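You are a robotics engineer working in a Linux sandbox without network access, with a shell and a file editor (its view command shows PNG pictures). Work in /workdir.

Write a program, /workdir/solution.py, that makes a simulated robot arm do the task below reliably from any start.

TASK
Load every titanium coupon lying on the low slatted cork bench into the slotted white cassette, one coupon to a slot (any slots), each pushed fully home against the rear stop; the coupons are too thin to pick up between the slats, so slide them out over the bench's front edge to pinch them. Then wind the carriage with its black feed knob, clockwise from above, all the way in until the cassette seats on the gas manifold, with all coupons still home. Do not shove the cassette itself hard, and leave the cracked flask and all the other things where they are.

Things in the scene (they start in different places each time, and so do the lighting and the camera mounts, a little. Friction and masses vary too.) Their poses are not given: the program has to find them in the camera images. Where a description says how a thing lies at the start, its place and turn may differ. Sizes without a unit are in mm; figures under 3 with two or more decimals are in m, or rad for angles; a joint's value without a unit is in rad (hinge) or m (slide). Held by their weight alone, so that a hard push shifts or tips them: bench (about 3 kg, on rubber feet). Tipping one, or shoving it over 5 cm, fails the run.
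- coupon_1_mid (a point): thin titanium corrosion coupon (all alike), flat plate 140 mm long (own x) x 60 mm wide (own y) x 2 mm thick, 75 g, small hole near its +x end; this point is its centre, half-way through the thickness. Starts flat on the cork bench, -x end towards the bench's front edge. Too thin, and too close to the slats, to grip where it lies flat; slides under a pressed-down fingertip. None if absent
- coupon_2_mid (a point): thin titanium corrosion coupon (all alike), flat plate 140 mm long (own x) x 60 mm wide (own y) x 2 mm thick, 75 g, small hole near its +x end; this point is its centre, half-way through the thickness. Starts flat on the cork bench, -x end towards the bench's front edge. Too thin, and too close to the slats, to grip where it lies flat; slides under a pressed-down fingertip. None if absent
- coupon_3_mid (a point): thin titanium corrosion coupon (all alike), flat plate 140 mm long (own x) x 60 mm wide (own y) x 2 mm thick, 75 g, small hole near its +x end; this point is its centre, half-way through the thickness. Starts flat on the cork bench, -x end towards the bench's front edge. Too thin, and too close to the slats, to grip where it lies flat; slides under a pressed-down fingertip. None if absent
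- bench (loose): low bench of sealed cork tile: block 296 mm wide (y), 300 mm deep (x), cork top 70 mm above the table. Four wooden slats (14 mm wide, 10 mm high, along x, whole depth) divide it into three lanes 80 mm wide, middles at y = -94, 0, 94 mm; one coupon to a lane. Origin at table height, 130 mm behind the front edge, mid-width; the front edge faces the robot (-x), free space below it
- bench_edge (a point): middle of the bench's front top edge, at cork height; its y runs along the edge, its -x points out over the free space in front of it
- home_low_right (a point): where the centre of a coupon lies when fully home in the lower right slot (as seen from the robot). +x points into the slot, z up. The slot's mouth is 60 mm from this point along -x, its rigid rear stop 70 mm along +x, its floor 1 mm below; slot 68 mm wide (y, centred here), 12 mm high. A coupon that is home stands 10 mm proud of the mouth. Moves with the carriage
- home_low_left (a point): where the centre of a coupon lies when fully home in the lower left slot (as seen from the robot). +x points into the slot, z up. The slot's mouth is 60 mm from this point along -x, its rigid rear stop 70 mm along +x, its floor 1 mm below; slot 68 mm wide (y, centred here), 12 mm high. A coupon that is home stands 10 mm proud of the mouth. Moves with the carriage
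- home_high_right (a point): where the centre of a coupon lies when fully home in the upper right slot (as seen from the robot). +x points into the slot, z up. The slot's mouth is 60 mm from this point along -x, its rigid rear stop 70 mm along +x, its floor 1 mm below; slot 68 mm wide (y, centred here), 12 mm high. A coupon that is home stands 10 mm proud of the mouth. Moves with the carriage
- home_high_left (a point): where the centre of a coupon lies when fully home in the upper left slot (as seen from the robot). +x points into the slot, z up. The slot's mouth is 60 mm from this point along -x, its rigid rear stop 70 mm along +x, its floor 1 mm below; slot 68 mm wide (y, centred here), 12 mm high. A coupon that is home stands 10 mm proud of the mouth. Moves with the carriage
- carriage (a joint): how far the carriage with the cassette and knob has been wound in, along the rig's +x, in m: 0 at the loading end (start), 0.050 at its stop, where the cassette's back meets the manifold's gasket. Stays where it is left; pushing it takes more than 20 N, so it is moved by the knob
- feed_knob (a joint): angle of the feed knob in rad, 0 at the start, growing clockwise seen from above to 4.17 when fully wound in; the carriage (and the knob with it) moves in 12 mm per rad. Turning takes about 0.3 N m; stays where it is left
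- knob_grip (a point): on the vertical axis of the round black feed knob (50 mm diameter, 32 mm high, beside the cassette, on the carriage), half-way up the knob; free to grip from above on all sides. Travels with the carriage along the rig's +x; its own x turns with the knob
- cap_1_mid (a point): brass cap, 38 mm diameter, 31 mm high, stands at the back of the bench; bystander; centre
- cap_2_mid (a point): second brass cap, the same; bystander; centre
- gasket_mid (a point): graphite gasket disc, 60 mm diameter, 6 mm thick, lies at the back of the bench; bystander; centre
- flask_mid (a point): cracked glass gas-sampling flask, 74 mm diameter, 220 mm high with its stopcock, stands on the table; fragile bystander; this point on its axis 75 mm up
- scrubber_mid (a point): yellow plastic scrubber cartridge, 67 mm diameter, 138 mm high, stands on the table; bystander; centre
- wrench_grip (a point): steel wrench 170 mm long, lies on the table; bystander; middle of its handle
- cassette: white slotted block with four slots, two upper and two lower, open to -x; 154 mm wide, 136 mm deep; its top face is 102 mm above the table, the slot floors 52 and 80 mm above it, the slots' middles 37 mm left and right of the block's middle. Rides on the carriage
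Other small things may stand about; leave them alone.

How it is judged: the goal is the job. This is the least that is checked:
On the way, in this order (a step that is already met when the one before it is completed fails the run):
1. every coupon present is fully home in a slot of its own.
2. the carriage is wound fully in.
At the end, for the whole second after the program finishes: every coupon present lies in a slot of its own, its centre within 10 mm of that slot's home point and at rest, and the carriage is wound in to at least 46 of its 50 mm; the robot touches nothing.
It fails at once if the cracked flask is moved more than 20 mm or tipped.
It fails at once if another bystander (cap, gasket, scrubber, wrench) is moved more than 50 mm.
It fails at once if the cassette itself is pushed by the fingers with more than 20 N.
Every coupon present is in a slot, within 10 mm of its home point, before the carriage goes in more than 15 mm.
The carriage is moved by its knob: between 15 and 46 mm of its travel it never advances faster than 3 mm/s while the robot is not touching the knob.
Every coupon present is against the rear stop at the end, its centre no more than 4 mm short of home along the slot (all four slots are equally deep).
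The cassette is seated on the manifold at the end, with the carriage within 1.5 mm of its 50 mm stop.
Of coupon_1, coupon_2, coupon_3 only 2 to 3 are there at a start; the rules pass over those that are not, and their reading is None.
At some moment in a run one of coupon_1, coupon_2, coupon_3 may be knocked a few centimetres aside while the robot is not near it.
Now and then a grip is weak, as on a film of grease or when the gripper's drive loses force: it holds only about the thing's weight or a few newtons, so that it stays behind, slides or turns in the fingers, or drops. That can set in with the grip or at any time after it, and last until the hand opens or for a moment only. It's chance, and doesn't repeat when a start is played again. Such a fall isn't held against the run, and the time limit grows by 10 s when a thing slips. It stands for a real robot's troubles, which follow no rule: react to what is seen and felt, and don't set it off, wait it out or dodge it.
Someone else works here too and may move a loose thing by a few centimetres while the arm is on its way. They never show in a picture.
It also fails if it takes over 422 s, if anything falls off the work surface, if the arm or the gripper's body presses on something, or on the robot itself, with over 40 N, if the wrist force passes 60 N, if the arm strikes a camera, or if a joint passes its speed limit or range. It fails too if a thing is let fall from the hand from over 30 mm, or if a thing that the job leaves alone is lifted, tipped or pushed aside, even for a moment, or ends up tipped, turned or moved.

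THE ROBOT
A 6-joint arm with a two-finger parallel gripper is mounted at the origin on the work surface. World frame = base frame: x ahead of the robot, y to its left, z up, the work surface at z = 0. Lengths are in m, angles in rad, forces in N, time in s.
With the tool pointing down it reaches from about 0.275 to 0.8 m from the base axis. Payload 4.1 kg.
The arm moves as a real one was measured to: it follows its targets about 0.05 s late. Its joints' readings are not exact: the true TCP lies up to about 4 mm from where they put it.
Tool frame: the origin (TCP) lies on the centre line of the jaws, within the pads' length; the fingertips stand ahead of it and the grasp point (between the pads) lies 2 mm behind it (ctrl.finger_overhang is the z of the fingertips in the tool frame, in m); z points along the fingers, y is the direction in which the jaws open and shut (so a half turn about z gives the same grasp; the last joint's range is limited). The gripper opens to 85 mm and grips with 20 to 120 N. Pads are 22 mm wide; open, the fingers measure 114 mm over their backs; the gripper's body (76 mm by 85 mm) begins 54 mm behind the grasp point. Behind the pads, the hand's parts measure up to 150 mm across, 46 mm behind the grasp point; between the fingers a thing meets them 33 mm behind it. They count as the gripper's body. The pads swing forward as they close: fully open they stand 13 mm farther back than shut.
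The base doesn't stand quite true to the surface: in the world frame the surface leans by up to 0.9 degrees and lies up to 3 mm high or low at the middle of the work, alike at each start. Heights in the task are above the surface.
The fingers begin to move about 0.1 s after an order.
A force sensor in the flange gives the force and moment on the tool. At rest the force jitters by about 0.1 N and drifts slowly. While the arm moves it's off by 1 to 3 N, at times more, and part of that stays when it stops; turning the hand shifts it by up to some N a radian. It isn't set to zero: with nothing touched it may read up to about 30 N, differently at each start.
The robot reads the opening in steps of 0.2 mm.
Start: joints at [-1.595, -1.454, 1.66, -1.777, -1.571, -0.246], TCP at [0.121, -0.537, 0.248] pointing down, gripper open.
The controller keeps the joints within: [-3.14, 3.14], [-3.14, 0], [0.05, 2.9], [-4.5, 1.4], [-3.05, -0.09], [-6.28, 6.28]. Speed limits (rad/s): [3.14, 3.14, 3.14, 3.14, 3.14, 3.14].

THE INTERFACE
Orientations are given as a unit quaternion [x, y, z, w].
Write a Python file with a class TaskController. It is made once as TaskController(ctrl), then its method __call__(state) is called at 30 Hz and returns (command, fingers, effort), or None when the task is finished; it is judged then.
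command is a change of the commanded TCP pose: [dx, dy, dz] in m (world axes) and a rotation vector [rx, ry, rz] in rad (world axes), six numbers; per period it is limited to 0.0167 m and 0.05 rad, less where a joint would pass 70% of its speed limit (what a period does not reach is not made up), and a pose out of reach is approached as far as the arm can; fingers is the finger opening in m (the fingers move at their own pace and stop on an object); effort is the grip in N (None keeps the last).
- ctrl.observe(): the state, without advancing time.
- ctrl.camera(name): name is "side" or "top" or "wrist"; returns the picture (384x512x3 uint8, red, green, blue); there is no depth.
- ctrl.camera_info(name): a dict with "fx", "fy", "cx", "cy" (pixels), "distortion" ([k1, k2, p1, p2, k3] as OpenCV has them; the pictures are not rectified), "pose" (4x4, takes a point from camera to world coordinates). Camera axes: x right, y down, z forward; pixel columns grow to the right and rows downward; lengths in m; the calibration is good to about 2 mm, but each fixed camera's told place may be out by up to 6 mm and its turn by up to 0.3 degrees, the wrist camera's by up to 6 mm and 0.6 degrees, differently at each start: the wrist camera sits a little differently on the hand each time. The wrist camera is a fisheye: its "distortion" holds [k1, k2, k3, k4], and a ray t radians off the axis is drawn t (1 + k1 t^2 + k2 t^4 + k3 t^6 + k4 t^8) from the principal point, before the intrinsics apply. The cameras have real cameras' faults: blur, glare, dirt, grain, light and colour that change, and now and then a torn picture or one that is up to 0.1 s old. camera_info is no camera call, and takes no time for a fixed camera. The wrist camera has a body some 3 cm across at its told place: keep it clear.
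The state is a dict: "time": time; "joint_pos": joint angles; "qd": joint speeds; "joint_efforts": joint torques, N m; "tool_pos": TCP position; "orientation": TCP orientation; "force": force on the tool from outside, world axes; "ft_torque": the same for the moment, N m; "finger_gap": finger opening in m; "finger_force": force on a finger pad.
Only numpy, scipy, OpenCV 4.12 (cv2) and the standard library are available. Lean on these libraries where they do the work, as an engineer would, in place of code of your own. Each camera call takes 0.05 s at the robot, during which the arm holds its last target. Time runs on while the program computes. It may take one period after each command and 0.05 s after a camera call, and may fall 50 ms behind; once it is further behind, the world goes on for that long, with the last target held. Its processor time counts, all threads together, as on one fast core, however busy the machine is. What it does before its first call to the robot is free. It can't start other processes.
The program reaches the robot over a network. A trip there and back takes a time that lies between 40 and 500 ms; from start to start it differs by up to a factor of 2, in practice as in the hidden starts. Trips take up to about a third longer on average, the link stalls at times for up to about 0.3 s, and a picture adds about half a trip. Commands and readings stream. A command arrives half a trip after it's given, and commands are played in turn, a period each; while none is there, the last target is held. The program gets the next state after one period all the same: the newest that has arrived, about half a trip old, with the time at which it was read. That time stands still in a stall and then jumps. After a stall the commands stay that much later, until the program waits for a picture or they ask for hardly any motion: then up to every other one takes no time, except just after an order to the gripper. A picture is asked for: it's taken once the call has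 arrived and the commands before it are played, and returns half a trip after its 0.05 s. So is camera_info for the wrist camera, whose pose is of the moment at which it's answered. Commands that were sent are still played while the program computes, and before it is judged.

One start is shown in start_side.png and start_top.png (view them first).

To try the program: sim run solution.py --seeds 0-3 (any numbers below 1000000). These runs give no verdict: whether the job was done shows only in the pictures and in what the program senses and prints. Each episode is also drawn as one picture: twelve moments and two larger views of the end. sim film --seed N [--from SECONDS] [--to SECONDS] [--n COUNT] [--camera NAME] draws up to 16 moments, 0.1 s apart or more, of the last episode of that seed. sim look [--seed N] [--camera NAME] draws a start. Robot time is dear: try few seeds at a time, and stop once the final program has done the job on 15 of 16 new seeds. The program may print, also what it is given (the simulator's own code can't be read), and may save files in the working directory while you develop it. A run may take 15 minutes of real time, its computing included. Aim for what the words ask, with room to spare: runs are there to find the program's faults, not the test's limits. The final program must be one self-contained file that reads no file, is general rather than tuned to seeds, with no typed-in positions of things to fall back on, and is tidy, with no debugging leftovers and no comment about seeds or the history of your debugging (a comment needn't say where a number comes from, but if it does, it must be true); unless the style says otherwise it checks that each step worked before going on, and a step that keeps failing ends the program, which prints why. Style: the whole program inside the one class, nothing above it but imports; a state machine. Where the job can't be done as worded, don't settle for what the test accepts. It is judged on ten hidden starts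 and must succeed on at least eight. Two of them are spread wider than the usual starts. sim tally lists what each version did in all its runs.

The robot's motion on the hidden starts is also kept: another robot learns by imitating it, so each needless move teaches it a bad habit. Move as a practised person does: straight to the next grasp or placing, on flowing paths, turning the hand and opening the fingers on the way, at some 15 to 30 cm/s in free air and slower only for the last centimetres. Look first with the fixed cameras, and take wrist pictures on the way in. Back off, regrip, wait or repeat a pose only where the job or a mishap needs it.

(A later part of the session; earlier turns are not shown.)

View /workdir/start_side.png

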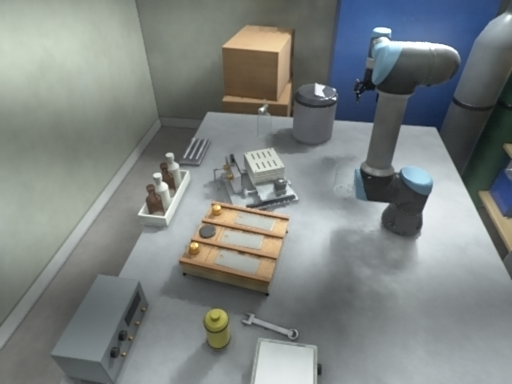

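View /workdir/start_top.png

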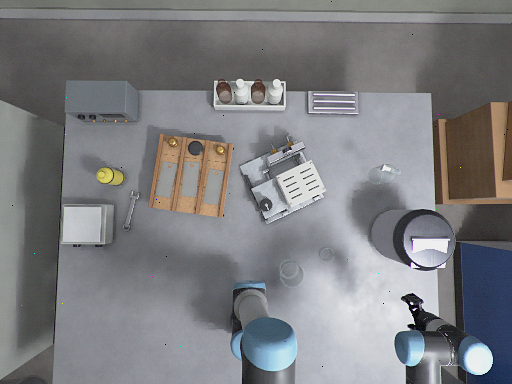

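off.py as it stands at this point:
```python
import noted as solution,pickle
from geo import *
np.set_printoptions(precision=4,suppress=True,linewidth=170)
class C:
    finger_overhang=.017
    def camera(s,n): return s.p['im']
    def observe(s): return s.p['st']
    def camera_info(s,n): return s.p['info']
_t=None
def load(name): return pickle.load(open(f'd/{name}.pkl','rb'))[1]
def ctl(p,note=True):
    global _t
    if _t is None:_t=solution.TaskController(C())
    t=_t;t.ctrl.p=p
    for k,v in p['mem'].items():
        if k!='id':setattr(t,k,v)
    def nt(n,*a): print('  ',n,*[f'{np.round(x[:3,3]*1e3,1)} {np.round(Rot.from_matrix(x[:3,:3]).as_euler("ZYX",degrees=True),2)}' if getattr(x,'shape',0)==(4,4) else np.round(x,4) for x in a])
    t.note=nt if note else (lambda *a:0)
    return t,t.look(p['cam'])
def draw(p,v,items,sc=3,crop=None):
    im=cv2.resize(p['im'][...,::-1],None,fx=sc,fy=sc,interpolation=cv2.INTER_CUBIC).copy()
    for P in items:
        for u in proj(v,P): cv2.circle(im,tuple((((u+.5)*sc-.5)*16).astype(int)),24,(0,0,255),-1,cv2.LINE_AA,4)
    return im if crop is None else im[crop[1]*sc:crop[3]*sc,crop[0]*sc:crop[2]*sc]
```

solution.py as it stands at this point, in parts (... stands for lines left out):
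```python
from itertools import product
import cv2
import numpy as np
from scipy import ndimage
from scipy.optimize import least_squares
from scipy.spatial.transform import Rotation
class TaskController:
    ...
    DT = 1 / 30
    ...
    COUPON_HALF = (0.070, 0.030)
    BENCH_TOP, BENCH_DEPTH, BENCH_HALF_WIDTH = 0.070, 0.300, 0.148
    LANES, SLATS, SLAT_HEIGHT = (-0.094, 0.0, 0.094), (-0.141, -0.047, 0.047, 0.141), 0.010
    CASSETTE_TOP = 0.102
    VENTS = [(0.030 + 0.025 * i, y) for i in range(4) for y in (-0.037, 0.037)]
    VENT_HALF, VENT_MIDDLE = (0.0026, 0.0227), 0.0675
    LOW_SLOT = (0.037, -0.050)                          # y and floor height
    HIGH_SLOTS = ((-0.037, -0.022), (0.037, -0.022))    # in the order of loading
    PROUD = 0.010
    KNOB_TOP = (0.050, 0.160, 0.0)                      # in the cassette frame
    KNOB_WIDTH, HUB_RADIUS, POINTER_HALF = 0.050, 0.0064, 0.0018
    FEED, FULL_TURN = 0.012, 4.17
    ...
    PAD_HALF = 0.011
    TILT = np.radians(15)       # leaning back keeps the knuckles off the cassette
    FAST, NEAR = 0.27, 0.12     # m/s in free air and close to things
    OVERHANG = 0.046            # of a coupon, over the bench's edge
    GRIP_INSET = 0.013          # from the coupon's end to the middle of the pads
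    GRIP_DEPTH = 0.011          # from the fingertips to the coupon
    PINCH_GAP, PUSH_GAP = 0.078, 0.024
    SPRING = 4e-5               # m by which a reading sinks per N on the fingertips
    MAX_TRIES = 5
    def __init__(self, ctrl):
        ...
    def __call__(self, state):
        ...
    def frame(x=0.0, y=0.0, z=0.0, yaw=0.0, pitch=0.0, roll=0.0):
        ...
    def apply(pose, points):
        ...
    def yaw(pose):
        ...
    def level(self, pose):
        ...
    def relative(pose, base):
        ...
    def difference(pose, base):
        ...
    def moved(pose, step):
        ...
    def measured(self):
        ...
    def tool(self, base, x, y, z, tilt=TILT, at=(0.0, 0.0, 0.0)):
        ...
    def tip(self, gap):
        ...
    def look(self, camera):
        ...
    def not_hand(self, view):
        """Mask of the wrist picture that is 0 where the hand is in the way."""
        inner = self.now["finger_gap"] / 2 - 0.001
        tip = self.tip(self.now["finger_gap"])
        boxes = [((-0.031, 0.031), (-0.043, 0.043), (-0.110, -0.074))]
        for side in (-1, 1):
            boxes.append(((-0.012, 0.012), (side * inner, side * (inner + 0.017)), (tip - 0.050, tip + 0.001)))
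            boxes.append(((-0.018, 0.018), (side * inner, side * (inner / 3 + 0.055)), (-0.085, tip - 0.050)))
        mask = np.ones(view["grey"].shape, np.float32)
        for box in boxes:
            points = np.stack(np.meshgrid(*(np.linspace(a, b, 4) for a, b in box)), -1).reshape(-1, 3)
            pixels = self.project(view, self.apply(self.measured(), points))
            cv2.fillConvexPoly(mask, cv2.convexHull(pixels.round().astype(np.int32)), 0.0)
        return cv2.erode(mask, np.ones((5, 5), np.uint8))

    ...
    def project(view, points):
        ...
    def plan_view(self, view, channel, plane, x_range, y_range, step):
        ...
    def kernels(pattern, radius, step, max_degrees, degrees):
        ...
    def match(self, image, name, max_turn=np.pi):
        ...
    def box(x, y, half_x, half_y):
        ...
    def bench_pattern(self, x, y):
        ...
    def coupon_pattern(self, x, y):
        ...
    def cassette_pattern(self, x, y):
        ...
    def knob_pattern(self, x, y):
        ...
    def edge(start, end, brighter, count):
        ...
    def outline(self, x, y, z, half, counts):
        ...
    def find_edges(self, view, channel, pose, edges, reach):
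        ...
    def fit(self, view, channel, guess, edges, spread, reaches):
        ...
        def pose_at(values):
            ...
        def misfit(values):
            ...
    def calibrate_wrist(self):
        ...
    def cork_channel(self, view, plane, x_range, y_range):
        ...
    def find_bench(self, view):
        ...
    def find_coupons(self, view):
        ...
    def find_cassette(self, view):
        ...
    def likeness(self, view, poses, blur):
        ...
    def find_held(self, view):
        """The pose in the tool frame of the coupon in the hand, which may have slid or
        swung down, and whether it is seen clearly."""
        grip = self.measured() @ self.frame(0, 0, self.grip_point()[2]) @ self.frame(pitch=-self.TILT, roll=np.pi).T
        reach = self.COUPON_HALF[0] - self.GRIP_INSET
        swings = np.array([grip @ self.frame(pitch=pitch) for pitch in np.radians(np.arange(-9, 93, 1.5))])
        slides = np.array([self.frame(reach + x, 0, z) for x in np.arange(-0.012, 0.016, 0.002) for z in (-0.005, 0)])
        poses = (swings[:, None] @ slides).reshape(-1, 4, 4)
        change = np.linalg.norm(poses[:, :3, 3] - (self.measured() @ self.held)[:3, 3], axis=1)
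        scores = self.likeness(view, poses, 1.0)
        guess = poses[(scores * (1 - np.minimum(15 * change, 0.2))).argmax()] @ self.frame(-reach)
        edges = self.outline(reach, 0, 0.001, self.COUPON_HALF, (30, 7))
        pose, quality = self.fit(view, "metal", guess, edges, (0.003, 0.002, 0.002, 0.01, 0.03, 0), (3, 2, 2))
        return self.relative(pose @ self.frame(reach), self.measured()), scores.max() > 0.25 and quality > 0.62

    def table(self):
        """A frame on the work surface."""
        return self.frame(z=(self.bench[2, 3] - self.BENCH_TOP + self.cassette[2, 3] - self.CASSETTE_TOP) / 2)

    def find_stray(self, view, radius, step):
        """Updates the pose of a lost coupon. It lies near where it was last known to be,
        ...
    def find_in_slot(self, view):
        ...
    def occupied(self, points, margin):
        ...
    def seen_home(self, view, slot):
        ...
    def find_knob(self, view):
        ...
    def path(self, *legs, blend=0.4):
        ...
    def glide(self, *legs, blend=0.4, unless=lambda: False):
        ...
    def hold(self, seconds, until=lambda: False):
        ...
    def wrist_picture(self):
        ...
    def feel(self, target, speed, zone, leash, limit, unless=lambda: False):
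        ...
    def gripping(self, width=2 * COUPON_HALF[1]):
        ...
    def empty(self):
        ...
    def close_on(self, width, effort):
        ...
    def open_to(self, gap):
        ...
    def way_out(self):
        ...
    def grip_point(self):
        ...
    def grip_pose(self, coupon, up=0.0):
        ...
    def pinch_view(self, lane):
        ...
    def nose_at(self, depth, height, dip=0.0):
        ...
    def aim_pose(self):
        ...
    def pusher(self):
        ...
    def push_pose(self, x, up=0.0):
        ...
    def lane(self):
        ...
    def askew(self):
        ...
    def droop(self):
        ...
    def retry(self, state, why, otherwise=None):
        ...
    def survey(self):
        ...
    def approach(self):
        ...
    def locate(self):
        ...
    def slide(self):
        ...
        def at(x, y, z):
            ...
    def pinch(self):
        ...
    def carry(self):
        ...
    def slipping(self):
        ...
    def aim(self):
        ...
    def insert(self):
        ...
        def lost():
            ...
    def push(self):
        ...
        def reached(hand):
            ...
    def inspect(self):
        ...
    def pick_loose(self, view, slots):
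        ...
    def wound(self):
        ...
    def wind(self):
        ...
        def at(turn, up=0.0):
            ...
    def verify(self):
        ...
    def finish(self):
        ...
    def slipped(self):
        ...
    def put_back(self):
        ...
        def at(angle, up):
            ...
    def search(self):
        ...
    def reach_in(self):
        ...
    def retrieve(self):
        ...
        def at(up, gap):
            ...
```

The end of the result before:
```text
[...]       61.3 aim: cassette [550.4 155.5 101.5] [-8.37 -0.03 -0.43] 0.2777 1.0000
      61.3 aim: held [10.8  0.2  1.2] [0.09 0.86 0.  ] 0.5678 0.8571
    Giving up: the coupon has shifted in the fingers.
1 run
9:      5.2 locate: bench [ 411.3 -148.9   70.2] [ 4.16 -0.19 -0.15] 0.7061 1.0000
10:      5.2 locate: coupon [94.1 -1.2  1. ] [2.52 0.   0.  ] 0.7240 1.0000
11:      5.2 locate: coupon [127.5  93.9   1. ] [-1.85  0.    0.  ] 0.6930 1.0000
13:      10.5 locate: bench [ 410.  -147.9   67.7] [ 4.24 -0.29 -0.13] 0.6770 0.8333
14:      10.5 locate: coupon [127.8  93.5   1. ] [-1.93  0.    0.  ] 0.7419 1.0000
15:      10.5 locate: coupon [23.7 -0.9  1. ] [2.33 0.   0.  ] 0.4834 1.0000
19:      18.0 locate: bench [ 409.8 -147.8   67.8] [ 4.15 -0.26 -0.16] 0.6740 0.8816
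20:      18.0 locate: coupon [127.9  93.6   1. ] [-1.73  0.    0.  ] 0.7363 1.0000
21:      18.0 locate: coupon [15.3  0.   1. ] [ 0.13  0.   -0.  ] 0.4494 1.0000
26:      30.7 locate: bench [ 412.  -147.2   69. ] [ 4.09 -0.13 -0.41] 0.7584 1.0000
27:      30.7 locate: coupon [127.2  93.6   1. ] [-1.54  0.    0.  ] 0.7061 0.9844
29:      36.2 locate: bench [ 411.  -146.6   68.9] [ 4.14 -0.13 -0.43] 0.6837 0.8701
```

```bash
cd /workdir && cat > t10.py <<'E'
from off import *
import sys
o=[]
for p in load('092514_20353'):
    if p['tag'].startswith('aim'):
        t,v=ctl(p);t.find_cassette(v);h,c=t.find_held(v)
        E=t.outline(0,0,.001,t.COUPON_HALF,(8,4))[:,:3]
        im=draw(p,v,[t.apply(t.measured()@h,E)],4)
        for u in proj(v,t.apply(t.measured()@p['mem']['held'],E)): cv2.circle(im,tuple(((u+.5)*4-.5).astype(int)),2,(0,255,0),-1)
        o.append(im[60*4:300*4,190*4:320*4])
cv2.imwrite('z1.png',np.hstack(o[:4]))
E
python3 t10.py
```

View /workdir/z1.png

```text
   cassette [549.3 155.  101.3] [-8.36  0.02 -0.46] 0.2227 1.0
   held [ 8.5  0.2 -0. ] [0.14 0.51 0.  ] 0.6016 0.8406
   cassette [549.4 155.  101.1] [-8.3   0.04 -0.38] 0.2584 1.0
   held [ 3.5  0.2 -0.3] [-0.   -0.08 -0.  ] 0.5691 0.8955
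   cassette [550.4 155.5 101.6] [-8.42  0.03 -0.46] 0.225 1.0
   held [11.9  0.2  0.6] [-0.12  0.54  0.01] 0.5571 0.8732
   cassette [550.5 155.5 101.5] [-8.39 -0.03 -0.46] 0.2781 1.0
   held [11.   0.2  0.9] [-0.03  0.82  0.  ] 0.5693 0.8451
   cassette [550.4 155.5 101.5] [-8.37 -0.03 -0.43] 0.2777 1.0
   held [10.8  0.2  1.2] [0.09 0.86 0.  ] 0.5678 0.8571
```

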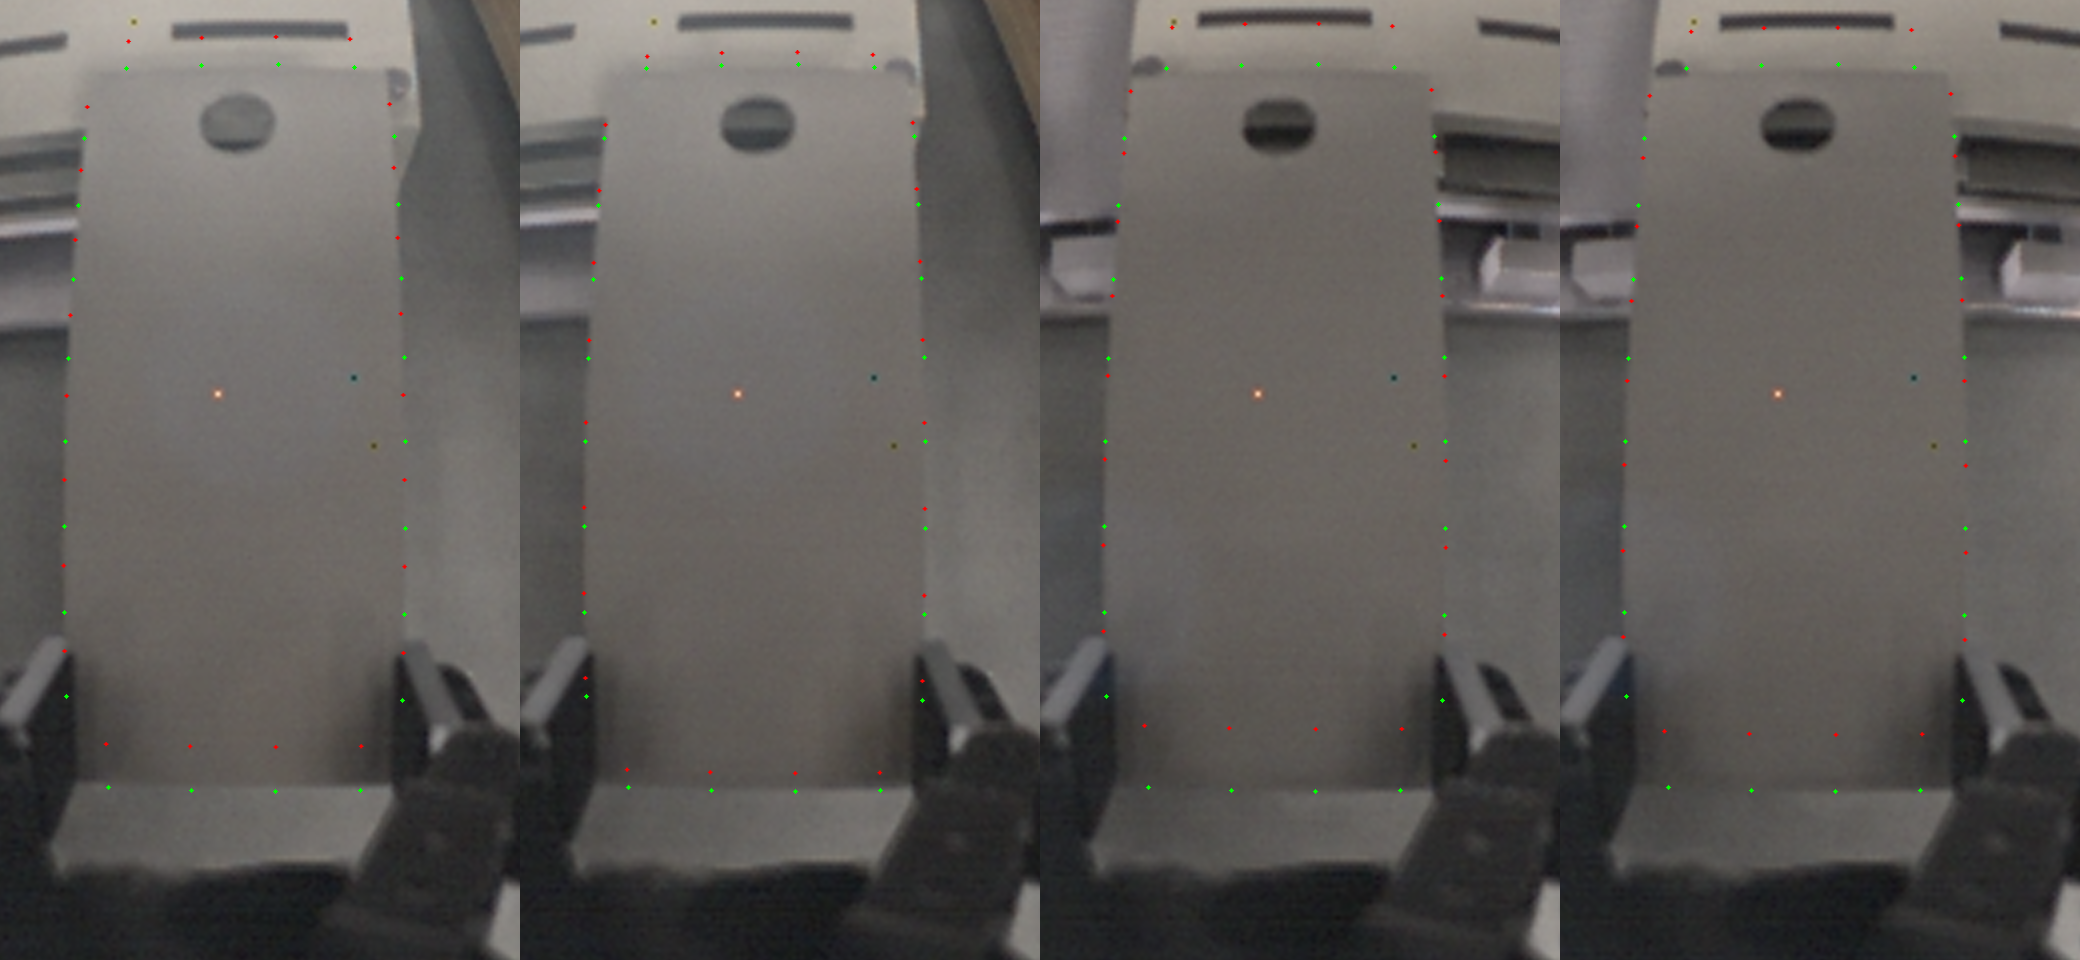

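```bash
cd /workdir && cat > t11.py <<'E'
from off import *
o=[]
for p in load('092514_20353'):
    if p['tag'].startswith('aim'):
        t,v=ctl(p,False);H=t.measured()@t.held
        X=np.arange(-.006,.014,.001)
        print((t.likeness(v,np.array([H@t.frame(x) for x in X]),1.0)*100).round().astype(int))
        a=t.COUPON_HALF[0];reach=a-t.GRIP_INSET
        pose,q=t.fit(v,'metal',H@t.frame(-reach),t.outline(reach,0,.001,t.COUPON_HALF,(30,7)),(0.003,0.002,0.002,0.01,0.03,0),(3,2,2))
        print('  ',t.relative(pose@t.frame(reach),H)[:3,3]*1e3,q,t.likeness(v,(pose@t.frame(reach))[None],1.0))
        im=p['im'][...,::-1].copy();im[v['clear']<.5,2]=160;o.append(cv2.resize(im[60:320,160:350],None,fx=3,fy=3))
cv2.imwrite('z1.png',np.hstack(o[:3]))
E
python3 t11.py
```

View /workdir/z1.png

```text
[18 31 31 29 31 39 40 38 36 42 38 48 50 52 55 55 47 50 53 51]
   [ 0.2801  0.3295 -0.4543] 0.9491525423728814 [0.4272]
[18 36 37 35 29 39 39 38 38 46 52 53 43 48 50 51 49 48 44 47]
   [ 0.0089  0.2261 -0.2932] 0.9661016949152542 [0.3928]
[17 31 33 30 32 35 40 38 34 37 44 45 44 44 51 52 53 58 56 52]
   [-0.772   0.139   0.0833] 0.9482758620689655 [0.3653]
[17 31 35 32 34 37 43 41 34 39 46 44 42 50 55 55 57 52 46 48]
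   [-0.3999  0.1459  0.2846] 0.9322033898305084 [0.3912]
[17 32 34 29 30 37 42 37 29 33 34 41 38 45 50 54 57 51 43 45]
   [-0.2129  0.2595  0.4322] 0.8983050847457628 [0.3858]
```

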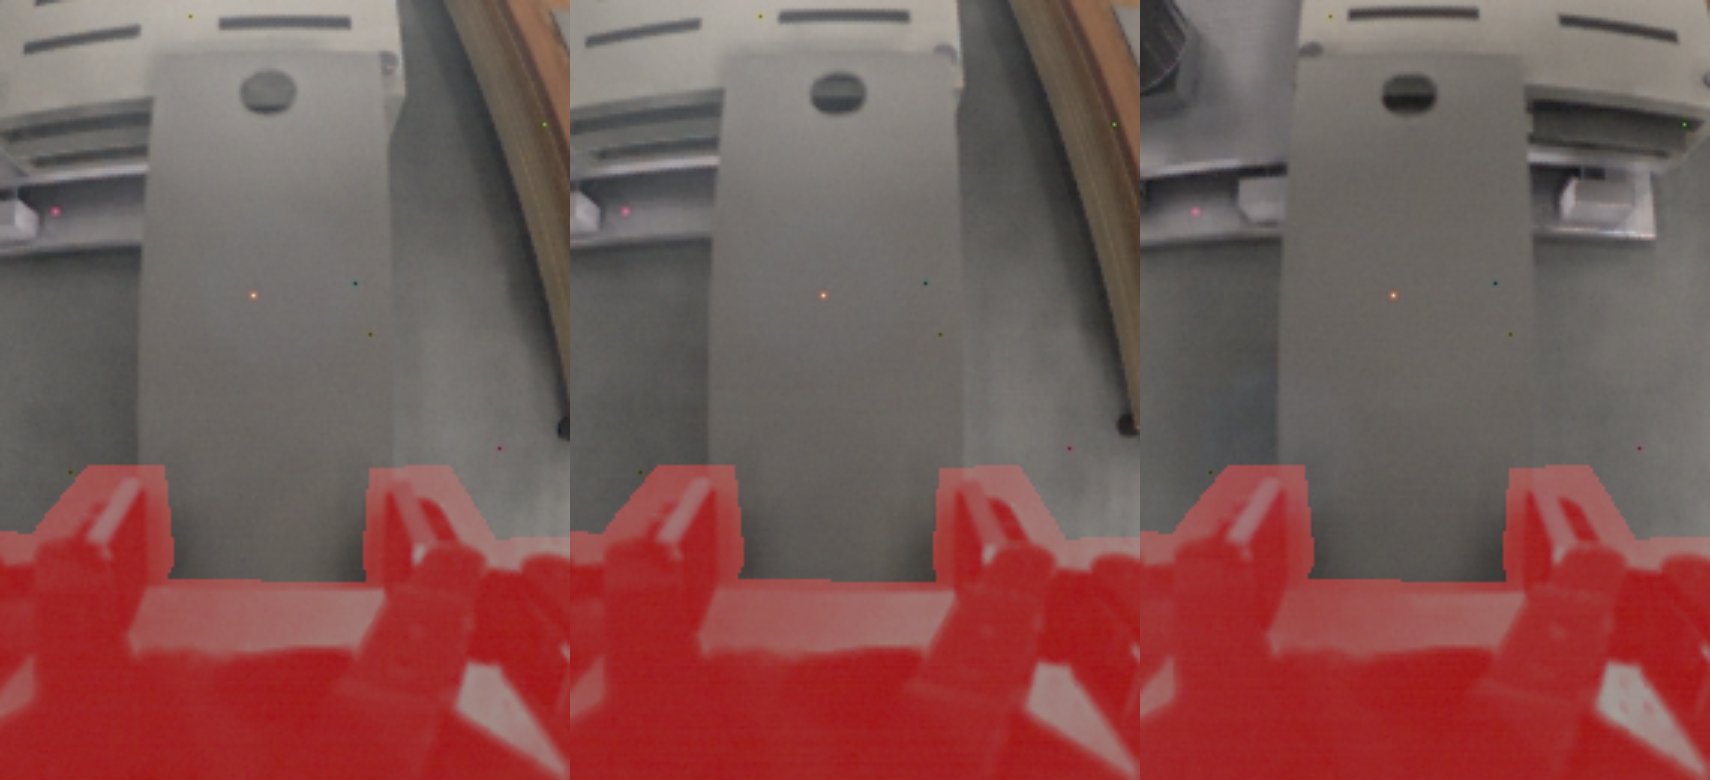

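```bash
cd /workdir && cat > t12.py <<'E'
from off import *
import glob,os
for f in sorted(glob.glob('d/0*.pkl'),key=os.path.getmtime)[5:]:
    n=f[2:-4]
    for p in [p for p in load(n) if p['tag'].startswith('aim')][:1]:
        t,v=ctl(p,False);H=t.measured()@t.held
        u,r=proj(v,t.apply(H,np.array([[-.07,0,0.]])))[0];c=int(u)
        g=v['grey'][:,c-10:c+10].mean(1);d=np.diff(g);lo=int(r)+4
        body=lo+d[lo:lo+70].argmin()
        Bs=[proj(v,t.apply(t.measured(),np.array([[x,0,-.074]])))[0,1] for x in(.031,.027,.025)]
        print(n,'rear %.0f mask %d body %d'%(r,np.argmax(v['clear'][:,c]<.5),body),np.round(Bs),(t.mount[:3,3]*1e3).round(1))
E
python3 t12.py
```

```text
083356_773 rear 265 mask 269 body 288 [282. 291. 296.] [  70.5    5.8 -120.6]
083356_705 rear 263 mask 266 body 287 [279. 288. 293.] [  69.     5.7 -120.2]
083658_34168 rear 259 mask 259 body 280 [270. 279. 284.] [  67.8    8.  -123.5]
083658_21956 rear 269 mask 277 body 294 [291. 299. 303.] [  74.4    6.4 -120.6]
083658_8235 rear 265 mask 270 body 287 [281. 290. 294.] [  73.8    8.1 -124.9]
083658_8984 rear 265 mask 269 body 287 [282. 291. 296.] [  70.5    5.8 -120.5]
083947_14803 rear 265 mask 271 body 288 [283. 292. 296.] [  72.4    6.9 -122.1]
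084113_50312 rear 265 mask 270 body 287 [280. 289. 293.] [  74.2    9.5 -125.6]
084614_32368 rear 266 mask 272 body 291 [287. 296. 300.] [  71.4    3.4 -119.5]
084614_21424 rear 264 mask 269 body 286 [281. 290. 294.] [  71.3    7.7 -122.1]
084614_26326 rear 257 mask 253 body 274 [263. 273. 278.] [  66.9    3.8 -125.8]
084614_8235 rear 265 mask 270 body 287 [281. 290. 294.] [  73.9    8.1 -124.9]
084928_25262 rear 270 mask 280 body 296 [294. 303. 307.] [  73.8    4.4 -118.5]
084928_22798 rear 267 mask 273 body 291 [286. 295. 299.] [  73.1    4.3 -121.7]
085316_15450 rear 266 mask 273 body 290 [285. 294. 298.] [  72.9    9.8 -121.8]
085542_12914 rear 261 mask 262 body 285 [273. 282. 287.] [  70.7    2.1 -125.5]
090538_15450 rear 266 mask 273 body 290 [285. 294. 298.] [  72.9    9.8 -121.8]
091742_11237 rear 262 mask 263 body 282 [275. 284. 288.] [  70.3    4.7 -124.3]
092514_20353 rear 257 mask 254 body 276 [264. 275. 279.] [  65.8    4.8 -123.5]
```

```bash
cd /workdir && cp noted.py noted_old.py && python3 - <<'E'
s=open('noted.py').read()
def r(a,b):
    global s
    assert s.count(a)==1,(s.count(a),a)
    s=s.replace(a,b)
r("((-0.031, 0.031), (-0.043, 0.043), (-0.110, -0.074))","((-0.025, 0.025), (-0.043, 0.043), (-0.110, -0.074))")
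i=s.index('        change = np.linalg.norm(poses[:, :3, 3] - (self.measured() @ self.held)')
j=s.index('    def table(self)')
s=s[:i]+'''        expected = self.measured() @ self.held
        edges = self.outline(reach, 0, 0.001, self.COUPON_HALF, (30, 7))
        found = []
        for guess in (expected, poses[self.likeness(view, poses, 1.0).argmax()]):
            pose, quality = self.fit(view, "metal", guess @ self.frame(-reach), edges,
                                     (0.003, 0.002, 0.002, 0.01, 0.03, 0), (3, 2, 2))
            pose = pose @ self.frame(reach)
            score = self.likeness(view, pose[None], 1.0)[0]
            change = np.linalg.norm((pose - expected)[:3, 3])
            found.append((score * quality * (1 - min(15 * change, 0.2)), pose, score > 0.25 and quality > 0.62))
            self.note("held", self.relative(pose @ self.frame(-reach), grip), score, quality, found[-1][0])
        _, pose, clear = max(found, key=lambda item: item[0])
        return self.relative(pose, self.measured()), clear

'''+s[j:]
open('noted.py','w').write(s)
E
cat > t13.py <<'E'
from off import *
import glob,os,noted_old
o=noted_old.TaskController(C());o.note=lambda *a:0
for f in sorted(glob.glob('d/0*.pkl'),key=os.path.getmtime)[5:]:
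    n=f[2:-4]
    for p in load(n):
        if p['tag'].split()[0] in('aim','slipped') and p['st']['finger_gap']>.053:
            t,v=ctl(p,False);L=[];t.note=lambda n,P,*a:L.append((P,a));h,c=t.find_held(v)
            o.ctrl.p=p
            for k,x in p['mem'].items(): setattr(o,k,x)
            h0,c0=o.find_held(o.look('wrist'))
            d=t.apply(h,(.07,0,0))-t.apply(h0,(.07,0,0))
            print(n,p['tag'][:3],int(c0),int(c),'nose diff',(d*1e3).round(1),*[f'| x{P[0,3]*1e3:5.1f} z{P[2,3]*1e3:5.1f} p{-np.degrees(np.arcsin(P[2,0])):5.1f} s{a[0]:.2f} q{a[1]:.2f}' for P,a in L],'pick',int(L[1][1][2]>L[0][1][2]))
E
python3 t13.py
```

```text
083356_773 aim 1 1 nose diff [0. 0. 0.] | x  1.3 z -1.9 p -0.1 s0.77 q0.97 | x  1.3 z -1.9 p -0.1 s0.77 q0.97 pick 1
083356_773 aim 1 1 nose diff [0. 0. 0.] | x  3.1 z -0.3 p -0.2 s0.69 q0.88 | x  2.8 z -0.4 p -0.4 s0.72 q0.88 pick 1
083356_773 aim 1 1 nose diff [-0. -0. -0.] | x  0.4 z  0.0 p  0.6 s0.77 q0.98 | x  3.7 z -0.2 p -0.1 s0.65 q0.90 pick 0
083356_773 aim 1 1 nose diff [-0.   0.   0.1] | x  0.4 z  0.1 p  0.6 s0.79 q1.00 | x  3.9 z -0.3 p -0.2 s0.66 q0.90 pick 0
083356_773 aim 1 1 nose diff [-0.  -0.1 -0.3] | x  0.5 z  0.3 p  0.7 s0.79 q0.98 | x  0.5 z  0.3 p  0.7 s0.79 q0.98 pick 0
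083356_773 aim 1 1 nose diff [-0.  -0.1 -0.3] | x  0.4 z -0.0 p  0.5 s0.77 q1.00 | x  3.9 z -0.2 p -0.1 s0.65 q0.90 pick 0
083356_705 aim 1 1 nose diff [0.  0.  0.1] | x  0.9 z -0.0 p -0.0 s0.80 q0.98 | x  7.6 z  0.2 p  0.4 s0.78 q0.84 pick 0
083356_705 aim 1 1 nose diff [-0.   0.  -0.1] | x  0.9 z  0.5 p  0.2 s0.83 q1.00 | x  0.8 z  0.5 p  0.1 s0.83 q1.00 pick 1
083658_34168 aim 1 1 nose diff [ 0.5 -0.   1. ] | x  0.7 z  0.3 p  1.4 s0.83 q0.97 | x  0.7 z  0.3 p  1.4 s0.83 q0.98 pick 1
083658_34168 aim 1 1 nose diff [ 0.4 -0.   0.7] | x  0.5 z  1.2 p  1.6 s0.70 q0.98 | x  0.5 z  1.3 p  1.6 s0.70 q0.98 pick 0
083658_21956 aim 1 1 nose diff [ 0.  0. -0.] | x  0.4 z  0.3 p  0.7 s0.82 q0.98 | x  0.4 z  0.3 p  0.8 s0.82 q0.98 pick 0
083658_21956 aim 1 1 nose diff [ 0.   0.  -0.1] | x -0.3 z -2.0 p  7.9 s0.83 q0.88 | x -0.3 z -2.1 p  7.8 s0.84 q0.88 pick 1
083658_8235 aim 1 1 nose diff [-0.   0.  -0.1] | x  0.4 z -0.4 p  1.0 s0.79 q1.00 | x  0.4 z -0.5 p  0.9 s0.79 q1.00 pick 1
083658_8235 aim 1 1 nose diff [-0.  0. -0.] | x  0.7 z  0.2 p  1.4 s0.76 q0.94 | x  0.7 z  0.2 p  1.4 s0.76 q0.94 pick 1
083658_8235 aim 1 1 nose diff [-0.  0.  0.] | x -0.6 z -0.3 p  0.3 s0.75 q0.95 | x -0.6 z -0.4 p  0.3 s0.74 q0.95 pick 1
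083658_8984 aim 1 1 nose diff [-0. -0. -0.] | x  0.8 z -1.7 p  0.7 s0.82 q1.00 | x  0.9 z -1.6 p  0.7 s0.81 q1.00 pick 0
083658_8984 aim 1 1 nose diff [ 0. -0. -0.] | x  0.5 z  0.4 p  0.7 s0.78 q0.95 | x  0.5 z  0.4 p  0.7 s0.78 q0.95 pick 0
083658_8984 aim 1 1 nose diff [-0.  0. -0.] | x -0.0 z  1.1 p  0.9 s0.83 q1.00 | x -0.0 z  1.1 p  0.9 s0.83 q1.00 pick 1
083947_14803 aim 1 1 nose diff [-0.   0.  -0.1] | x  1.1 z -0.8 p  0.6 s0.84 q0.97 | x  1.0 z -0.9 p  0.5 s0.84 q0.97 pick 1
083947_14803 aim 1 1 nose diff [-0.   0.  -0.1] | x  0.6 z  0.6 p  0.7 s0.81 q0.97 | x  0.5 z  0.5 p  0.6 s0.81 q0.97 pick 1
083947_14803 aim 1 1 nose diff [ 0.  -0.   0.1] | x  0.8 z -0.1 p  0.6 s0.78 q0.95 | x  0.8 z -0.1 p  0.7 s0.78 q0.95 pick 1
084113_50312 aim 1 1 nose diff [ 0.  -0.   0.1] | x  1.7 z -0.9 p  1.2 s0.80 q1.00 | x  1.6 z -1.0 p  1.2 s0.80 q1.00 pick 0
084113_50312 aim 1 1 nose diff [-0. -0. -0.] | x  0.7 z  0.9 p  1.2 s0.85 q1.00 | x  0.7 z  0.9 p  1.2 s0.85 q1.00 pick 0
084113_50312 aim 1 1 nose diff [ 0. -0. -0.] | x  1.1 z  0.4 p  1.1 s0.79 q1.00 | x  1.1 z  0.4 p  1.1 s0.79 q1.00 pick 1
084614_32368 aim 1 1 nose diff [0. 0. 0.] | x  0.9 z -0.1 p  0.0 s0.45 q0.80 | x  0.9 z -0.1 p -0.1 s0.46 q0.80 pick 1
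084614_32368 aim 1 1 nose diff [ 0.  -0.  -0.1] | x  1.0 z  1.1 p  0.7 s0.39 q0.82 | x  1.0 z  1.1 p  0.7 s0.39 q0.82 pick 0
084614_21424 aim 1 1 nose diff [0. 0. 0.] | x  0.3 z -1.4 p  0.2 s0.83 q1.00 | x  0.3 z -1.4 p  0.2 s0.83 q1.00 pick 1
084614_21424 aim 1 1 nose diff [-0.  0. -0.] | x -0.3 z  1.3 p  1.0 s0.79 q0.98 | x -0.3 z  1.3 p  0.9 s0.79 q0.98 pick 1
084614_26326 sli 1 1 nose diff [ 0.8 -0.   1.8] | x  1.0 z -0.2 p  5.6 s0.85 q1.00 | x  1.0 z -0.2 p  5.6 s0.85 q1.00 pick 1
084614_26326 aim 1 1 nose diff [ 0.8 -0.   1.5] | x  0.8 z  0.3 p  1.0 s0.81 q1.00 | x  0.8 z  0.3 p  1.0 s0.81 q1.00 pick 0
084614_26326 aim 1 1 nose diff [1.  0.  1.8] | x  0.8 z  0.6 p  1.1 s0.78 q0.98 | x  0.9 z  0.7 p  1.2 s0.78 q0.98 pick 0
084614_26326 aim 1 1 nose diff [0.7 0.  1.2] | x  0.9 z -1.8 p  0.3 s0.80 q0.98 | x  0.9 z -1.9 p  0.2 s0.80 q0.98 pick 1
084614_8235 sli 1 1 nose diff [-0.  -0.  -0.1] | x  1.1 z -1.4 p  4.2 s0.80 q0.97 | x  1.1 z -1.5 p  4.1 s0.80 q0.97 pick 1
084614_8235 aim 1 1 nose diff [0. 0. 0.] | x  0.6 z -0.2 p  1.2 s0.76 q1.00 | x  0.6 z -0.3 p  1.1 s0.76 q1.00 pick 1
084614_8235 aim 1 1 nose diff [ 0. -0.  0.] | x -0.4 z -0.9 p  0.1 s0.78 q0.94 | x -0.4 z -0.8 p  0.2 s0.78 q0.94 pick 0
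084614_8235 aim 1 1 nose diff [0. 0. 0.] | x  0.9 z  0.1 p  1.4 s0.73 q0.97 | x  0.9 z  0.1 p  1.4 s0.73 q0.97 pick 0
084928_25262 aim 1 1 nose diff [0.  0.  0.1] | x  1.9 z -0.9 p  1.1 s0.70 q1.00 | x  1.8 z -0.9 p  1.0 s0.70 q1.00 pick 0
084928_25262 aim 1 1 nose diff [0. 0. 0.] | x  0.5 z  1.0 p  0.8 s0.78 q0.98 | x  0.5 z  1.0 p  0.8 s0.78 q0.98 pick 1
084928_25262 aim 1 1 nose diff [-0. -0. -0.] | x  0.5 z  0.9 p  0.7 s0.77 q1.00 | x  0.5 z  0.9 p  0.7 s0.77 q1.00 pick 0
084928_25262 aim 1 1 nose diff [0. 0. 0.] | x  0.5 z  0.8 p  1.0 s0.71 q0.97 | x  0.5 z  0.9 p  1.1 s0.71 q0.97 pick 0
084928_22798 aim 0 0 nose diff [0. 0. 0.] | x -2.7 z -3.0 p -1.7 s0.00 q0.45 | x  3.1 z-17.2 p 79.6 s0.15 q0.71 pick 1
084928_22798 aim 1 1 nose diff [0. 0. 0.] | x  1.1 z -0.7 p  0.9 s0.72 q0.98 | x  1.1 z -0.5 p  1.0 s0.72 q0.98 pick 1
084928_22798 aim 1 1 nose diff [0. 0. 0.] | x  0.3 z  0.0 p  0.8 s0.69 q0.98 | x  0.3 z  0.0 p  0.8 s0.69 q0.98 pick 1
084928_22798 aim 1 1 nose diff [-0.  0. -0.] | x  0.6 z  0.3 p  0.9 s0.70 q0.98 | x  0.6 z  0.3 p  0.9 s0.70 q0.98 pick 0
084928_22798 aim 1 1 nose diff [0. 0. 0.] | x  0.8 z  0.3 p  0.7 s0.67 q0.92 | x  0.9 z  0.3 p  0.8 s0.67 q0.92 pick 1
085316_15450 aim 1 1 nose diff [ 0.  -0.   0.1] | x  0.9 z -0.4 p  0.8 s0.85 q0.97 | x  0.9 z -0.5 p  0.7 s0.85 q0.95 pick 0
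085316_15450 aim 1 1 nose diff [ 0. -0.  0.] | x -0.4 z  1.9 p  0.9 s0.83 q1.00 | x -0.5 z  1.8 p  0.9 s0.83 q1.00 pick 0
085542_12914 sli 0 0 nose diff [ 0.1 -0.1  0.3] | x  0.7 z -8.2 p -3.7 s0.57 q0.52 | x  0.6 z -8.5 p -4.0 s0.56 q0.52 pick 0
085542_12914 aim 1 1 nose diff [0. 0. 0.] | x  0.7 z -0.8 p  0.8 s0.83 q1.00 | x  0.7 z -0.8 p  0.8 s0.83 q1.00 pick 1
085542_12914 aim 1 1 nose diff [ 0. -0. -0.] | x  0.7 z -0.5 p  0.4 s0.84 q0.92 | x  0.6 z -0.6 p  0.4 s0.84 q0.91 pick 0
085542_12914 aim 1 1 nose diff [-0.  -0.  -0.1] | x  1.3 z -1.5 p  0.5 s0.82 q0.91 | x  1.3 z -1.7 p  0.4 s0.82 q0.91 pick 1
090538_15450 aim 1 1 nose diff [-0.   0.  -0.1] | x  0.3 z -1.1 p  0.5 s0.82 q0.97 | x  0.2 z -1.2 p  0.4 s0.82 q0.97 pick 0
090538_15450 aim 1 1 nose diff [-0.   0.  -0.1] | x  0.8 z -0.9 p  0.5 s0.81 q0.95 | x  0.8 z -1.0 p  0.4 s0.81 q0.95 pick 1
090538_15450 aim 1 1 nose diff [-0.5  0.   0.1] | x -0.0 z  2.1 p  0.9 s0.82 q0.94 | x -0.5 z  2.0 p  1.0 s0.82 q0.98 pick 1
090538_15450 aim 1 1 nose diff [ 0. -0.  0.] | x -0.3 z  1.9 p  1.0 s0.82 q1.00 | x -0.3 z  1.9 p  1.0 s0.82 q1.00 pick 0
090538_15450 aim 1 1 nose diff [0. 0. 0.] | x  0.6 z  1.1 p  0.9 s0.83 q0.92 | x  0.6 z  1.1 p  0.9 s0.83 q0.92 pick 1
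091742_11237 aim 1 1 nose diff [0. 0. 0.] | x  0.8 z -2.2 p  0.0 s0.70 q0.88 | x  0.7 z -2.4 p -0.2 s0.70 q0.88 pick 1
091742_11237 aim 1 1 nose diff [0. 0. 0.] | x  0.3 z -1.4 p -0.8 s0.76 q0.89 | x  0.2 z -1.6 p -0.9 s0.76 q0.89 pick 1
091742_11237 sli 1 1 nose diff [0. 0. 0.] | x  0.3 z -3.0 p  3.6 s0.76 q0.83 | x  0.2 z -3.2 p  3.5 s0.76 q0.83 pick 1
091742_11237 aim 1 1 nose diff [0. 0. 0.] | x -0.1 z -1.5 p -0.2 s0.64 q0.92 | x -0.2 z -1.8 p -0.4 s0.64 q0.94 pick 1
092514_20353 aim 1 1 nose diff [-7.3  0.1 -1.7] | x  0.9 z -0.0 p  0.6 s0.67 q0.94 | x  0.9 z -0.0 p  0.6 s0.67 q0.94 pick 1
092514_20353 aim 1 1 nose diff [-3.2 -0.  -0.4] | x  0.3 z -0.3 p  0.1 s0.66 q0.94 | x  0.3 z -0.4 p  0.0 s0.66 q0.94 pick 1
092514_20353 aim 1 1 nose diff [-11.4  -0.1  -1.9] | x  0.5 z  1.3 p  1.3 s0.60 q0.92 | x  0.5 z  1.3 p  1.3 s0.60 q0.92 pick 0
092514_20353 aim 1 1 nose diff [-10.3  -0.   -1.7] | x  0.7 z  1.8 p  1.7 s0.65 q0.92 | x  0.7 z  1.8 p  1.7 s0.65 q0.92 pick 1
092514_20353 sli 1 1 nose diff [0. 0. 0.] | x -0.7 z -9.7 p  5.7 s0.53 q0.80 | x  5.4 z -8.8 p  7.6 s0.51 q0.91 pick 1
092514_20353 aim 1 1 nose diff [-10.    0.1  -1.4] | x  0.8 z  1.9 p  1.7 s0.64 q0.89 | x  0.8 z  1.9 p  1.7 s0.64 q0.89 pick 1
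```

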